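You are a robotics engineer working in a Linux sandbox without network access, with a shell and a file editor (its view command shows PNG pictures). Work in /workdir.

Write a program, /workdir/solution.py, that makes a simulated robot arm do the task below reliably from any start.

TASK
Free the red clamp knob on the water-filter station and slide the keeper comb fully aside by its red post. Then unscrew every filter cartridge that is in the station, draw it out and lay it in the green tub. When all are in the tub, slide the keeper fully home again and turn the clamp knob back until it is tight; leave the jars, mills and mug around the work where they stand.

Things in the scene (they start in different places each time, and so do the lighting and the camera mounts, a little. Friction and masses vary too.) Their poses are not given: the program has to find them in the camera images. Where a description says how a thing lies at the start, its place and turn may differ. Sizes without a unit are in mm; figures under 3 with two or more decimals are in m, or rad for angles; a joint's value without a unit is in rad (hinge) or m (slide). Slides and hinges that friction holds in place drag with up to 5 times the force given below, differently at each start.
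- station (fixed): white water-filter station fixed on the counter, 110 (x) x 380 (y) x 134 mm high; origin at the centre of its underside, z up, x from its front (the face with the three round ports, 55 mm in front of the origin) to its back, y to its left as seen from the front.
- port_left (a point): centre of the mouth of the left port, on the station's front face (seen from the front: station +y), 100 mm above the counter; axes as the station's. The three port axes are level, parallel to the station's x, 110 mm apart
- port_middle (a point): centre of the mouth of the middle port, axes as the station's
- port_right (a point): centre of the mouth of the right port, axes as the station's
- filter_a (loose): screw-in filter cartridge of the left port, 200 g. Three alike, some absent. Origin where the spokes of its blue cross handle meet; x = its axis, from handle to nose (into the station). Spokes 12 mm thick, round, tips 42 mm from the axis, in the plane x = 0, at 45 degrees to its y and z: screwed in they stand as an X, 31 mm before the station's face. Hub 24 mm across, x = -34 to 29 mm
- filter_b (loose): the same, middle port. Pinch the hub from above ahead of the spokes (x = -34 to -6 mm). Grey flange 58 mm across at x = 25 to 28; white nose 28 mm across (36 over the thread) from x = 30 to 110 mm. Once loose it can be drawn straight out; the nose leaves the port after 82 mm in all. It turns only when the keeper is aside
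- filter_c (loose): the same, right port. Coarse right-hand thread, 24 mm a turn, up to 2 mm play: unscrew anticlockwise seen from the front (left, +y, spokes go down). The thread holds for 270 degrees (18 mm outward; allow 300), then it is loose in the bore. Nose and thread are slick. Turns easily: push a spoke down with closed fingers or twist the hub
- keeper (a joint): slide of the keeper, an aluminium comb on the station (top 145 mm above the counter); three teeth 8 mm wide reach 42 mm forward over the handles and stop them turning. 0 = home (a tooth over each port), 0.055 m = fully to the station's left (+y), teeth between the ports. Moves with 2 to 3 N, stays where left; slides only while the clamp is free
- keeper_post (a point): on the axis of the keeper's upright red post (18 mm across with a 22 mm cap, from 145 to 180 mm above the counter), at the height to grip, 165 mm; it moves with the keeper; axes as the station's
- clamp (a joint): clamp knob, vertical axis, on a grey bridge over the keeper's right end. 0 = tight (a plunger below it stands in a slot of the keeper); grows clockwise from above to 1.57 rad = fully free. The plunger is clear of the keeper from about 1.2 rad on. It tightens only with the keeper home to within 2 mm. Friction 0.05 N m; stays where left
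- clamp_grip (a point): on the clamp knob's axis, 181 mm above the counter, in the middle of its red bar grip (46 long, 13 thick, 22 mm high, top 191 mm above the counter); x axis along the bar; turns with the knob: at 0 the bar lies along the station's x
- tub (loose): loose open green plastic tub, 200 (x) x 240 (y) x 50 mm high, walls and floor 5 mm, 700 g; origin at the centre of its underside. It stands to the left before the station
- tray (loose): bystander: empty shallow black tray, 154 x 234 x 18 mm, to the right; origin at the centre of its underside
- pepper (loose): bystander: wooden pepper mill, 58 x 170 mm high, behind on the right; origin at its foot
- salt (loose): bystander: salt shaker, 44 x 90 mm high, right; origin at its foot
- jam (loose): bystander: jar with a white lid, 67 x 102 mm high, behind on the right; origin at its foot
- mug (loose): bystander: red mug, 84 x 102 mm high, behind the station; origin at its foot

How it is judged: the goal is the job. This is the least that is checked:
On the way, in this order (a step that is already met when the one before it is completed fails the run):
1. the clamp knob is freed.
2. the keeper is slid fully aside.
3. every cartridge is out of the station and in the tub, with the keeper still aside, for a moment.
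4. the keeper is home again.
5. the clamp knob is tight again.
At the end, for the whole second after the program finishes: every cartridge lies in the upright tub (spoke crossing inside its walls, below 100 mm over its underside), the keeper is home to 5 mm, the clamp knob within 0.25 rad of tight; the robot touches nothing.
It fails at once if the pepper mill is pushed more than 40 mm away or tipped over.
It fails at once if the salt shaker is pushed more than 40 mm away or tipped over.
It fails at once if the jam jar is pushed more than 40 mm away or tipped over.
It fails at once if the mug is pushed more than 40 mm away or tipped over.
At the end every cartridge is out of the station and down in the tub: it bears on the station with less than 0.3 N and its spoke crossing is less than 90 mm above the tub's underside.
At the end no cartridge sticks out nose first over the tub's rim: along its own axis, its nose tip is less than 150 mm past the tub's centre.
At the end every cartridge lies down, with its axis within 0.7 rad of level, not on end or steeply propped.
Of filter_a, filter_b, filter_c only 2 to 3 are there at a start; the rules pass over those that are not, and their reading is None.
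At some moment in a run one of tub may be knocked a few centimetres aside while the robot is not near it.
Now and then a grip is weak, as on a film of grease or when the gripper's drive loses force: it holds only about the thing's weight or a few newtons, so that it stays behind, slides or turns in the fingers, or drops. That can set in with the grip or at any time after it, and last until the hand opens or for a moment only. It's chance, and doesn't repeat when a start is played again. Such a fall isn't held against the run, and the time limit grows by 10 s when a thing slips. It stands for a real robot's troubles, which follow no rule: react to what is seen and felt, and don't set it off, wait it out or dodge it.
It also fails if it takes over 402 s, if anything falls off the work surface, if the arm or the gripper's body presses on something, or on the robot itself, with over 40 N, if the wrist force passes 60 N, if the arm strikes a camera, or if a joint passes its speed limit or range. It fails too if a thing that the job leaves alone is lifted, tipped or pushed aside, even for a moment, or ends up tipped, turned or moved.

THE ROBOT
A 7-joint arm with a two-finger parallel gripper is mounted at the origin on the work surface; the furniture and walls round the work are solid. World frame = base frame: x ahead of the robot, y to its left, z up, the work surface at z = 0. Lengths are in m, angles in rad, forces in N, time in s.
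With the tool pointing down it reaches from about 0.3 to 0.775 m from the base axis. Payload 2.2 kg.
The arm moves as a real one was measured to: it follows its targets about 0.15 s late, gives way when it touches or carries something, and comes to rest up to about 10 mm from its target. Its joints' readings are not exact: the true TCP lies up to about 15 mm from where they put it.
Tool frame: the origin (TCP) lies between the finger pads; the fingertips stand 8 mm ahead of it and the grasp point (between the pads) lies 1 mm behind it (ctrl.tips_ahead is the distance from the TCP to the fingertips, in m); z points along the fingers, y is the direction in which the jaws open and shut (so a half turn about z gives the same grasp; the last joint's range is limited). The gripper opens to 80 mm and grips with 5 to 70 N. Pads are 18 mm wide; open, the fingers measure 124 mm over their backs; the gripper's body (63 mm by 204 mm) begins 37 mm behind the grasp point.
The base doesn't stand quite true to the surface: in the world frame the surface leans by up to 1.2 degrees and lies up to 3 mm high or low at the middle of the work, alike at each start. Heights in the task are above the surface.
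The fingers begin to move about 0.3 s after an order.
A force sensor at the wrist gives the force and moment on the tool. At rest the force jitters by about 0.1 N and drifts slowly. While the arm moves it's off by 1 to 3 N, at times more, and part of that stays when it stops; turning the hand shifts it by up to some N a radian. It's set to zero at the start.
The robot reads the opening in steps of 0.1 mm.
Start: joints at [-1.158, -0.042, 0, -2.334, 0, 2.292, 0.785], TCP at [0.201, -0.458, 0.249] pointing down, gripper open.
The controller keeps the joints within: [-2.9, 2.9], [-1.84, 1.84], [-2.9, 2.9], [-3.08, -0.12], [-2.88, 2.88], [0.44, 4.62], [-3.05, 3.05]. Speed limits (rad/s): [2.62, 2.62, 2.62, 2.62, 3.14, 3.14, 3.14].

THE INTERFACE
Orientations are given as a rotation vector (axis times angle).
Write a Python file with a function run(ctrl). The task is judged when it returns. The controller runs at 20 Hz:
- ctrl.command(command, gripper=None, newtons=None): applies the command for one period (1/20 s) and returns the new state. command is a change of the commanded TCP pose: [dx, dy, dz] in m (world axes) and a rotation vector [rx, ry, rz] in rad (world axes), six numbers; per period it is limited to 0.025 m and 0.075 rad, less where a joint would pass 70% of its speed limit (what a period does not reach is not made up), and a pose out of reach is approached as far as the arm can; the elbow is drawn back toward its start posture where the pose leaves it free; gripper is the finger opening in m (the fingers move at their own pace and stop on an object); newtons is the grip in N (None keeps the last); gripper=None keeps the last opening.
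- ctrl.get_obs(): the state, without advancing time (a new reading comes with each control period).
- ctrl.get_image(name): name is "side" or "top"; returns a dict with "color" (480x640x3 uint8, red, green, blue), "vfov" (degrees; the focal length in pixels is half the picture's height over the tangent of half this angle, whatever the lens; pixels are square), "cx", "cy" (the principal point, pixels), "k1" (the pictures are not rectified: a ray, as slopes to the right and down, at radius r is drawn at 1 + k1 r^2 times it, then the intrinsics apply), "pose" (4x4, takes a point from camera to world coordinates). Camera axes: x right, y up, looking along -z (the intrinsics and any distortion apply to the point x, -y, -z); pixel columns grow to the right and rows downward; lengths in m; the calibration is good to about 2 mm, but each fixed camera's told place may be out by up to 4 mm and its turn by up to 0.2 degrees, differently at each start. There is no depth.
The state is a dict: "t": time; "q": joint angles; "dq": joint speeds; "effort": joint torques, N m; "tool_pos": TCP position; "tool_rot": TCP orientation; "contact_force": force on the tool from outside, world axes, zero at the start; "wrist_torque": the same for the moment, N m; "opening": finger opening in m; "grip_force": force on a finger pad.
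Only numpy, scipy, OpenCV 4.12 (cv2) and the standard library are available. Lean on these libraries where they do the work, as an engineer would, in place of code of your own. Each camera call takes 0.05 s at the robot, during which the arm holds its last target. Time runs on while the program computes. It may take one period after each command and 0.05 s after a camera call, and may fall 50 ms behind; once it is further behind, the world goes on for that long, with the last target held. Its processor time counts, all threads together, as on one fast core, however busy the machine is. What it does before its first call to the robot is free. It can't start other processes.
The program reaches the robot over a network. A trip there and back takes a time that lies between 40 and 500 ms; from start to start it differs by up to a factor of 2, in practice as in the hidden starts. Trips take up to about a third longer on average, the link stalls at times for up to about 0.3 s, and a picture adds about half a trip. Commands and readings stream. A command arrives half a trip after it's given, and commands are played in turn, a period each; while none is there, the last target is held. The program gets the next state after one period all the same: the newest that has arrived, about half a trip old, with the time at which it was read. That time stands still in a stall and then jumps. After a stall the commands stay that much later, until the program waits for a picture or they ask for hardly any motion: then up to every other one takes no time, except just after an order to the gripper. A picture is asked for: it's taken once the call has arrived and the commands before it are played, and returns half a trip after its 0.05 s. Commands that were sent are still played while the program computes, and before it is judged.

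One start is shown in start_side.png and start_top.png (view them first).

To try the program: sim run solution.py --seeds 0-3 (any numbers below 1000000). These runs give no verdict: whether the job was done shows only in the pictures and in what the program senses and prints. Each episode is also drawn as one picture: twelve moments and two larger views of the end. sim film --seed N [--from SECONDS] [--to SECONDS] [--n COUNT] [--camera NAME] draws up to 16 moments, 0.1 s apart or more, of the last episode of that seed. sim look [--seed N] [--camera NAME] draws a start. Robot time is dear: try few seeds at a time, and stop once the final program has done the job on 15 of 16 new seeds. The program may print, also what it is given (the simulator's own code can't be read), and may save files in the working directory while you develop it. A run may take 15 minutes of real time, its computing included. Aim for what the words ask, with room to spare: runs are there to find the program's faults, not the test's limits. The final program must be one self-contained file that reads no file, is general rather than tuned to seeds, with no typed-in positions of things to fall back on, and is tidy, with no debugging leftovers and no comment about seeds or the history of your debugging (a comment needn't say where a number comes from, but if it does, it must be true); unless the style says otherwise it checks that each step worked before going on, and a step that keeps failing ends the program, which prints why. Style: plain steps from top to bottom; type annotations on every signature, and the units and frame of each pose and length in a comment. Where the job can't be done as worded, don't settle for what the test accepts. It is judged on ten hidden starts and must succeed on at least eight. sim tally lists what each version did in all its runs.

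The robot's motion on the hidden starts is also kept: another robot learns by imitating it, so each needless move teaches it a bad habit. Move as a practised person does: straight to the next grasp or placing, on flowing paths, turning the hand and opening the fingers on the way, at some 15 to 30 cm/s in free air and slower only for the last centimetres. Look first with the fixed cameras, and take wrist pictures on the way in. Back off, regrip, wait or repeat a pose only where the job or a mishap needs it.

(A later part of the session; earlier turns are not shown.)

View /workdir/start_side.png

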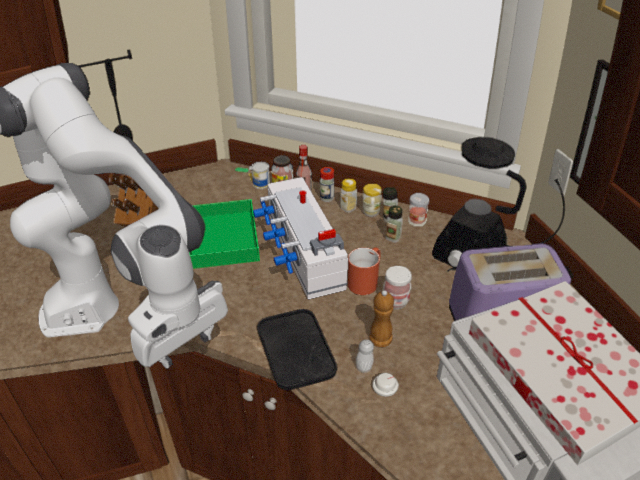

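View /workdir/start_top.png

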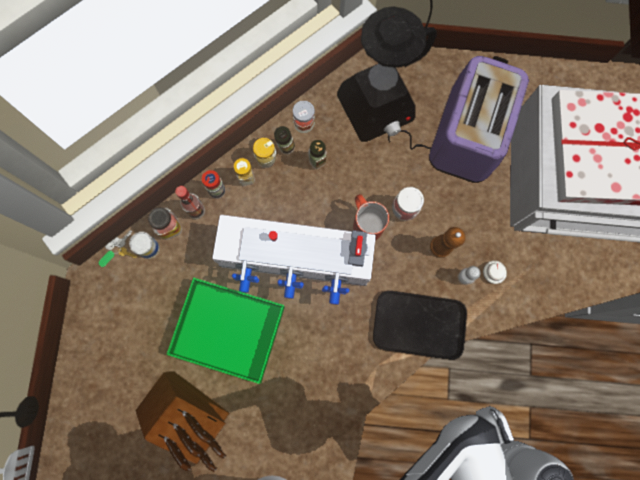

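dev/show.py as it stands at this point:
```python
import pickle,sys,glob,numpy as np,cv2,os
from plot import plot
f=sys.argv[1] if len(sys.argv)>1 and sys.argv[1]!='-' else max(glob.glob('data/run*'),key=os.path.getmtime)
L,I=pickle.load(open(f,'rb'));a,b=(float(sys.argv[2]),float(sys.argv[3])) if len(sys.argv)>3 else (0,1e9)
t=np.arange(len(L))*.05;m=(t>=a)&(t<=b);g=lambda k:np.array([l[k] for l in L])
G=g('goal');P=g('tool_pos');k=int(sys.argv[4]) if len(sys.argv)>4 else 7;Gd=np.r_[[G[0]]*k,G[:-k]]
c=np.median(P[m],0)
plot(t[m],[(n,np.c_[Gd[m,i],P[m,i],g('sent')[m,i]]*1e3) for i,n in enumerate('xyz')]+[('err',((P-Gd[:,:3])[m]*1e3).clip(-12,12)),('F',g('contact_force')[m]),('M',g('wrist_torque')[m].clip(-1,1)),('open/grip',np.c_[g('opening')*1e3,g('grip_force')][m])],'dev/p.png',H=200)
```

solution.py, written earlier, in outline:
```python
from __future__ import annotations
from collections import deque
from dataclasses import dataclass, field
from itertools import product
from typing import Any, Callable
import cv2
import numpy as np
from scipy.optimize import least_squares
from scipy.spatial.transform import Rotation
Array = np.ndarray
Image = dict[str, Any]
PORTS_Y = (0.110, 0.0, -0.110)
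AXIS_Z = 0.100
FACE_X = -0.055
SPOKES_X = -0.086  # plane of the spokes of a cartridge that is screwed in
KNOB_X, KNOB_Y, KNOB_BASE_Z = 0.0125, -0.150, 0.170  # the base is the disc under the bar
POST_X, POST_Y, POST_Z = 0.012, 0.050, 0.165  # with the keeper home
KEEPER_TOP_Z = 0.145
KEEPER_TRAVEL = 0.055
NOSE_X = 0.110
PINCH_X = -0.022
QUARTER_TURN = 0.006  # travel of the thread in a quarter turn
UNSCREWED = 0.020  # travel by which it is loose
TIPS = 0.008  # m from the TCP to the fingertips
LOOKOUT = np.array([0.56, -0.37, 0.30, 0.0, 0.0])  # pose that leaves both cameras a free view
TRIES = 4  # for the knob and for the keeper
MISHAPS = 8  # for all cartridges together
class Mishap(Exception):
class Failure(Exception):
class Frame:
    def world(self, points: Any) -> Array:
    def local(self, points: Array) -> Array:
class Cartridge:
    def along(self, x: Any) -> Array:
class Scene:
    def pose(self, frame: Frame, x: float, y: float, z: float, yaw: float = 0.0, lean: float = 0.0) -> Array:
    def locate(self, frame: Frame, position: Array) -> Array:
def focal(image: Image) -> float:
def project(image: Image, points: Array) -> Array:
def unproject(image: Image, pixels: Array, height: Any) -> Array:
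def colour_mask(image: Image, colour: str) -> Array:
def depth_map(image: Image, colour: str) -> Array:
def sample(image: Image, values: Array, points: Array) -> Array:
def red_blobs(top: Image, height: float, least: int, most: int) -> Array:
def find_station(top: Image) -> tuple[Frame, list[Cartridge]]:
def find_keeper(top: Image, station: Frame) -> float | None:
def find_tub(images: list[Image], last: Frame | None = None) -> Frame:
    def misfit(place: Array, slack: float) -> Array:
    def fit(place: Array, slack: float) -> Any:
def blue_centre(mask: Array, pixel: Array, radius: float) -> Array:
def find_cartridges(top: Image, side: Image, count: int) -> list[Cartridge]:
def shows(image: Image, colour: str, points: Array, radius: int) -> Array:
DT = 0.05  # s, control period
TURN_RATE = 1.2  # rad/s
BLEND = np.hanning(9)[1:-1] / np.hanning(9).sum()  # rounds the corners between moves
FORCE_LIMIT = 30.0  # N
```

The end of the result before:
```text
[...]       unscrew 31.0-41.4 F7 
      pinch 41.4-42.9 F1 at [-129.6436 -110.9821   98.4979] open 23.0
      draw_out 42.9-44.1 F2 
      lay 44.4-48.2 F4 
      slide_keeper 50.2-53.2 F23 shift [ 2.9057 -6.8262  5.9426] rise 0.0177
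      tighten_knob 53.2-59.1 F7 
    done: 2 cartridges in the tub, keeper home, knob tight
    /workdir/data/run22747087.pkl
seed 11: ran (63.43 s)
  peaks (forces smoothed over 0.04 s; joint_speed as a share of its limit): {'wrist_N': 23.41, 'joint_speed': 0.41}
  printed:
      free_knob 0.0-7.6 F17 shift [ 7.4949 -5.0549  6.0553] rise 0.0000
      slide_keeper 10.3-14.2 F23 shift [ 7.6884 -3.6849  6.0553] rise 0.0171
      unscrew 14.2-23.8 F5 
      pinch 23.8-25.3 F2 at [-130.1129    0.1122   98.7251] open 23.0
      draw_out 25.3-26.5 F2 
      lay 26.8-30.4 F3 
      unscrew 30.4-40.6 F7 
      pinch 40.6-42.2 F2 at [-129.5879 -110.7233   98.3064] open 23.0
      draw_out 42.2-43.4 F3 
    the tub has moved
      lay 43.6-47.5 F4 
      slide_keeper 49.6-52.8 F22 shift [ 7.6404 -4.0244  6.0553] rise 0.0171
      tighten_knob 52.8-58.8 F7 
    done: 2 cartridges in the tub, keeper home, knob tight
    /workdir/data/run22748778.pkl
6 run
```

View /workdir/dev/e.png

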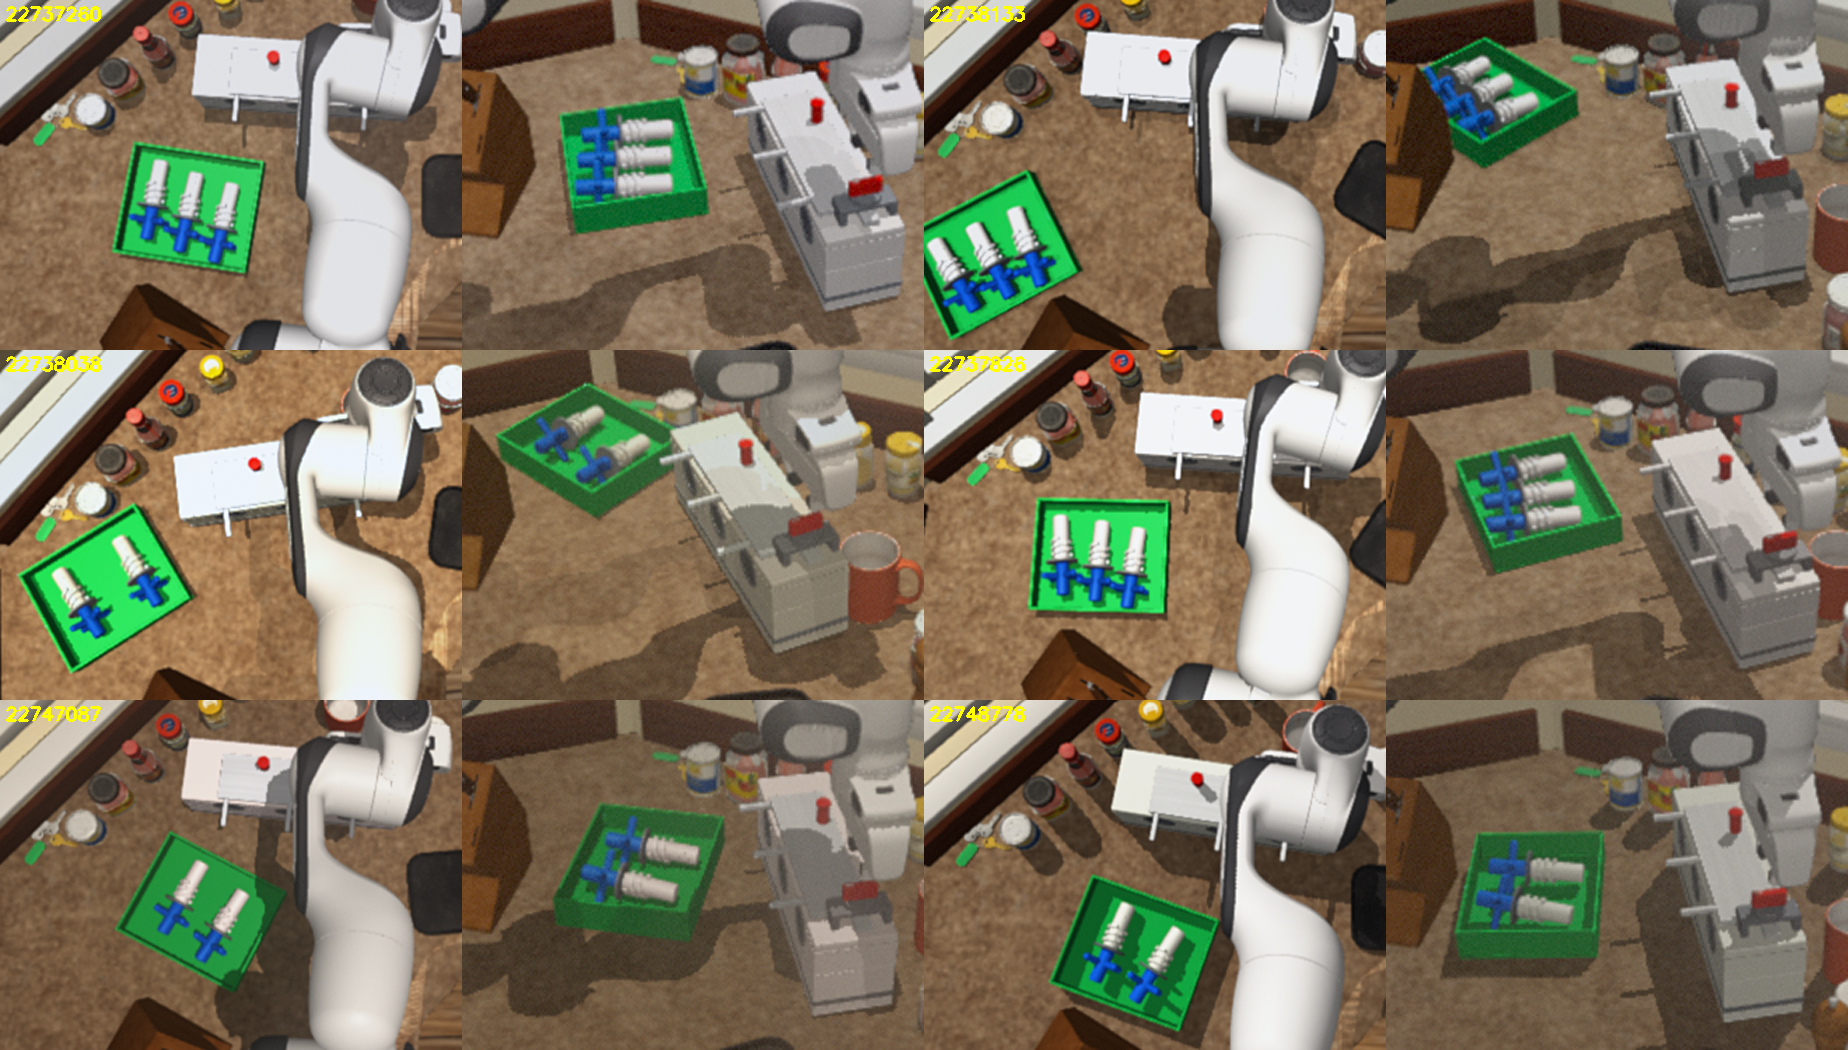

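```bash
cd /workdir; python3 dev/strokes.py data/run22737260.pkl data/run22737826.pkl; cp dev/p.png dev/s.png; python3 dev/show.py data/run22738038.pkl 42 47 7; cat > dev/marg.py <<'E'
import pickle,sys,numpy as np,cv2
sys.path.insert(0,'.');import solution as S
np.set_printoptions(precision=2,suppress=True,linewidth=170);o=[]
for f in sys.argv[1:]:
    L,I=pickle.load(open(f,'rb'));print(f)
    for im in I[1:]:
        s=im['scene'];sc=S.Scene(S.Frame(*s['st']),S.Frame(*s['tub']),[],laid=s['laid'],shift=s['shift'],rise=s['rise'])
        if im['name']!='side': continue
        t=S.find_tub([im],sc.tub);d=f'tub {(t.origin-sc.tub.origin)[:2]*1e3} {t.yaw-sc.tub.yaw:.3f}'
        if im['tag']=='':
            x=S.Rotation.from_rotvec(im['obs']['tool_rot']).apply([1,0,0]);hand=S.Frame(sc.station.world(sc.locate(sc.station,im['obs']['tool_pos'])),np.arctan2(x[1],x[0]))
            print('  level',S.shows(im,'white',hand.world([[x+.022,0,-.004] for x in(.07,.08,.09)]),6),d)
            if len(o)<8 and len(sc.laid)==1:
                v=im['color'][:,:,::-1].copy();v2=v.copy()
                for c,col in(('white',(255,255,255)),('green',(0,255,0)),('blue',(255,0,0))): v2[S.colour_mask(im,c)>0]=col
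                for p in S.project(im,hand.world([[x+.022,0,-.004] for x in(.07,.08,.09)])): cv2.circle(v2,p.round().astype(int),1,(0,0,255))
                o.append(cv2.resize(np.hstack([v[140:310,120:350],v2[140:310,120:350]]),None,fx=2,fy=2))
        if im['tag']=='check_tub': print('  blue',S.shows(im,'blue',t.world([a[0] for a in sc.laid]),10),d)
    t=S.find_tub([I[-2]],sc.tub);print('  end tub err',(t.origin-sc.tub.origin)[:2]*1e3,round(t.yaw-sc.tub.yaw,3),[(t.local(c.along([0,.11]))*1e3).round().tolist() for c in S.find_cartridges(I[-2],I[-1],len(sc.laid))])
if len(o)%2:o.append(o[0]*0)
cv2.imwrite('dev/e.png',np.vstack([np.hstack(o[i:i+2]) for i in range(0,len(o),2)]))
E
python3 dev/marg.py $(grep -o 'data/run.*pkl' dev/out.txt)
```

View /workdir/dev/s.png

View /workdir/dev/e.png

View /workdir/dev/p.png

```text
data/run22737260.pkl
  level [0.86 0.82 0.79] tub [ 6.6  48.57] 0.004
  level [0.9  0.88 0.85] tub [2.95 2.9 ] -0.010
  level [0.92 0.9  0.88] tub [2.6  3.17] -0.013
  blue [0.52 0.51 0.38] tub [2.54 2.98] -0.012
  end tub err [-2.44  0.08] -0.011 [[[-35.0, 62.0, 47.0], [74.0, 68.0, 37.0]], [[-47.0, 1.0, 46.0], [62.0, 2.0, 27.0]], [[-56.0, -63.0, 45.0], [54.0, -68.0, 35.0]]]
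data/run22738133.pkl
  level [0.85 0.81 0.79] tub [-64.28  16.8 ] 0.027
  level [0.88 0.85 0.83] tub [-5.16  1.43] 0.012
  level [0.91 0.88 0.84] tub [-1.34  2.26] -0.018
  blue [0.5  0.64 0.42] tub [-4.63  2.74] -0.003
  end tub err [ 0.48 -0.34] 0.002 [[[-41.0, 64.0, 44.0], [65.0, 89.0, 25.0]], [[-49.0, 2.0, 42.0], [59.0, 16.0, 23.0]], [[-57.0, -59.0, 46.0], [51.0, -62.0, 27.0]]]
data/run22738038.pkl
  level [0.82 0.79 0.75] tub [ 1.38 -4.42] -0.007
  level [0.83 0.81 0.81] tub [0. 0.] 0.000
  blue [0.38 0.33] tub [ 4.68 -7.28] 0.010
  end tub err [-0. -0.] 0.0 [[[-36.0, 51.0, 36.0], [71.0, 66.0, 17.0]], [[-44.0, -64.0, 34.0], [64.0, -55.0, 15.0]]]
data/run22737826.pkl
  level [0.82 0.78 0.82] tub [-10.79   4.73] 0.000
  level [0.84 0.84 0.89] tub [-10.29   3.92] -0.002
  level [0.9  0.88 0.92] tub [-23.29  -8.75] -0.059
  blue [0.49 0.52 0.35] tub [-9.5   3.56] -0.006
  end tub err [ 1.56 -0.42] -0.005 [[[-39.0, 61.0, 48.0], [67.0, 81.0, 29.0]], [[-47.0, 1.0, 46.0], [61.0, 4.0, 27.0]], [[-57.0, -55.0, 42.0], [51.0, -63.0, 23.0]]]
data/run22747087.pkl
  level [0.78 0.74 0.7 ] tub [-3.69  6.02] 0.008
  level [0.85 0.82 0.79] tub [-1.73  4.84] 0.006
  blue [0.38 0.37] tub [-3.82  5.9 ] 0.009
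  end tub err [12.41 24.59] 0.048 [[[-45.0, -42.0, 43.0], [64.0, -52.0, 33.0]], [[-33.0, 42.0, 45.0], [77.0, 44.0, 35.0]]]
data/run22748778.pkl
  level [0.91 0.88 0.86] tub [4.84 3.8 ] 0.001
  level [0.92 0.88 0.85] tub [-1.89 22.43] -0.002
  blue [0.44 0.41] tub [4.24 4.74] 0.004
  end tub err [-0.45 -0.5 ] -0.0 [[[-37.0, 46.0, 45.0], [73.0, 45.0, 35.0]], [[-46.0, -37.0, 47.0], [61.0, -60.0, 37.0]]]
```

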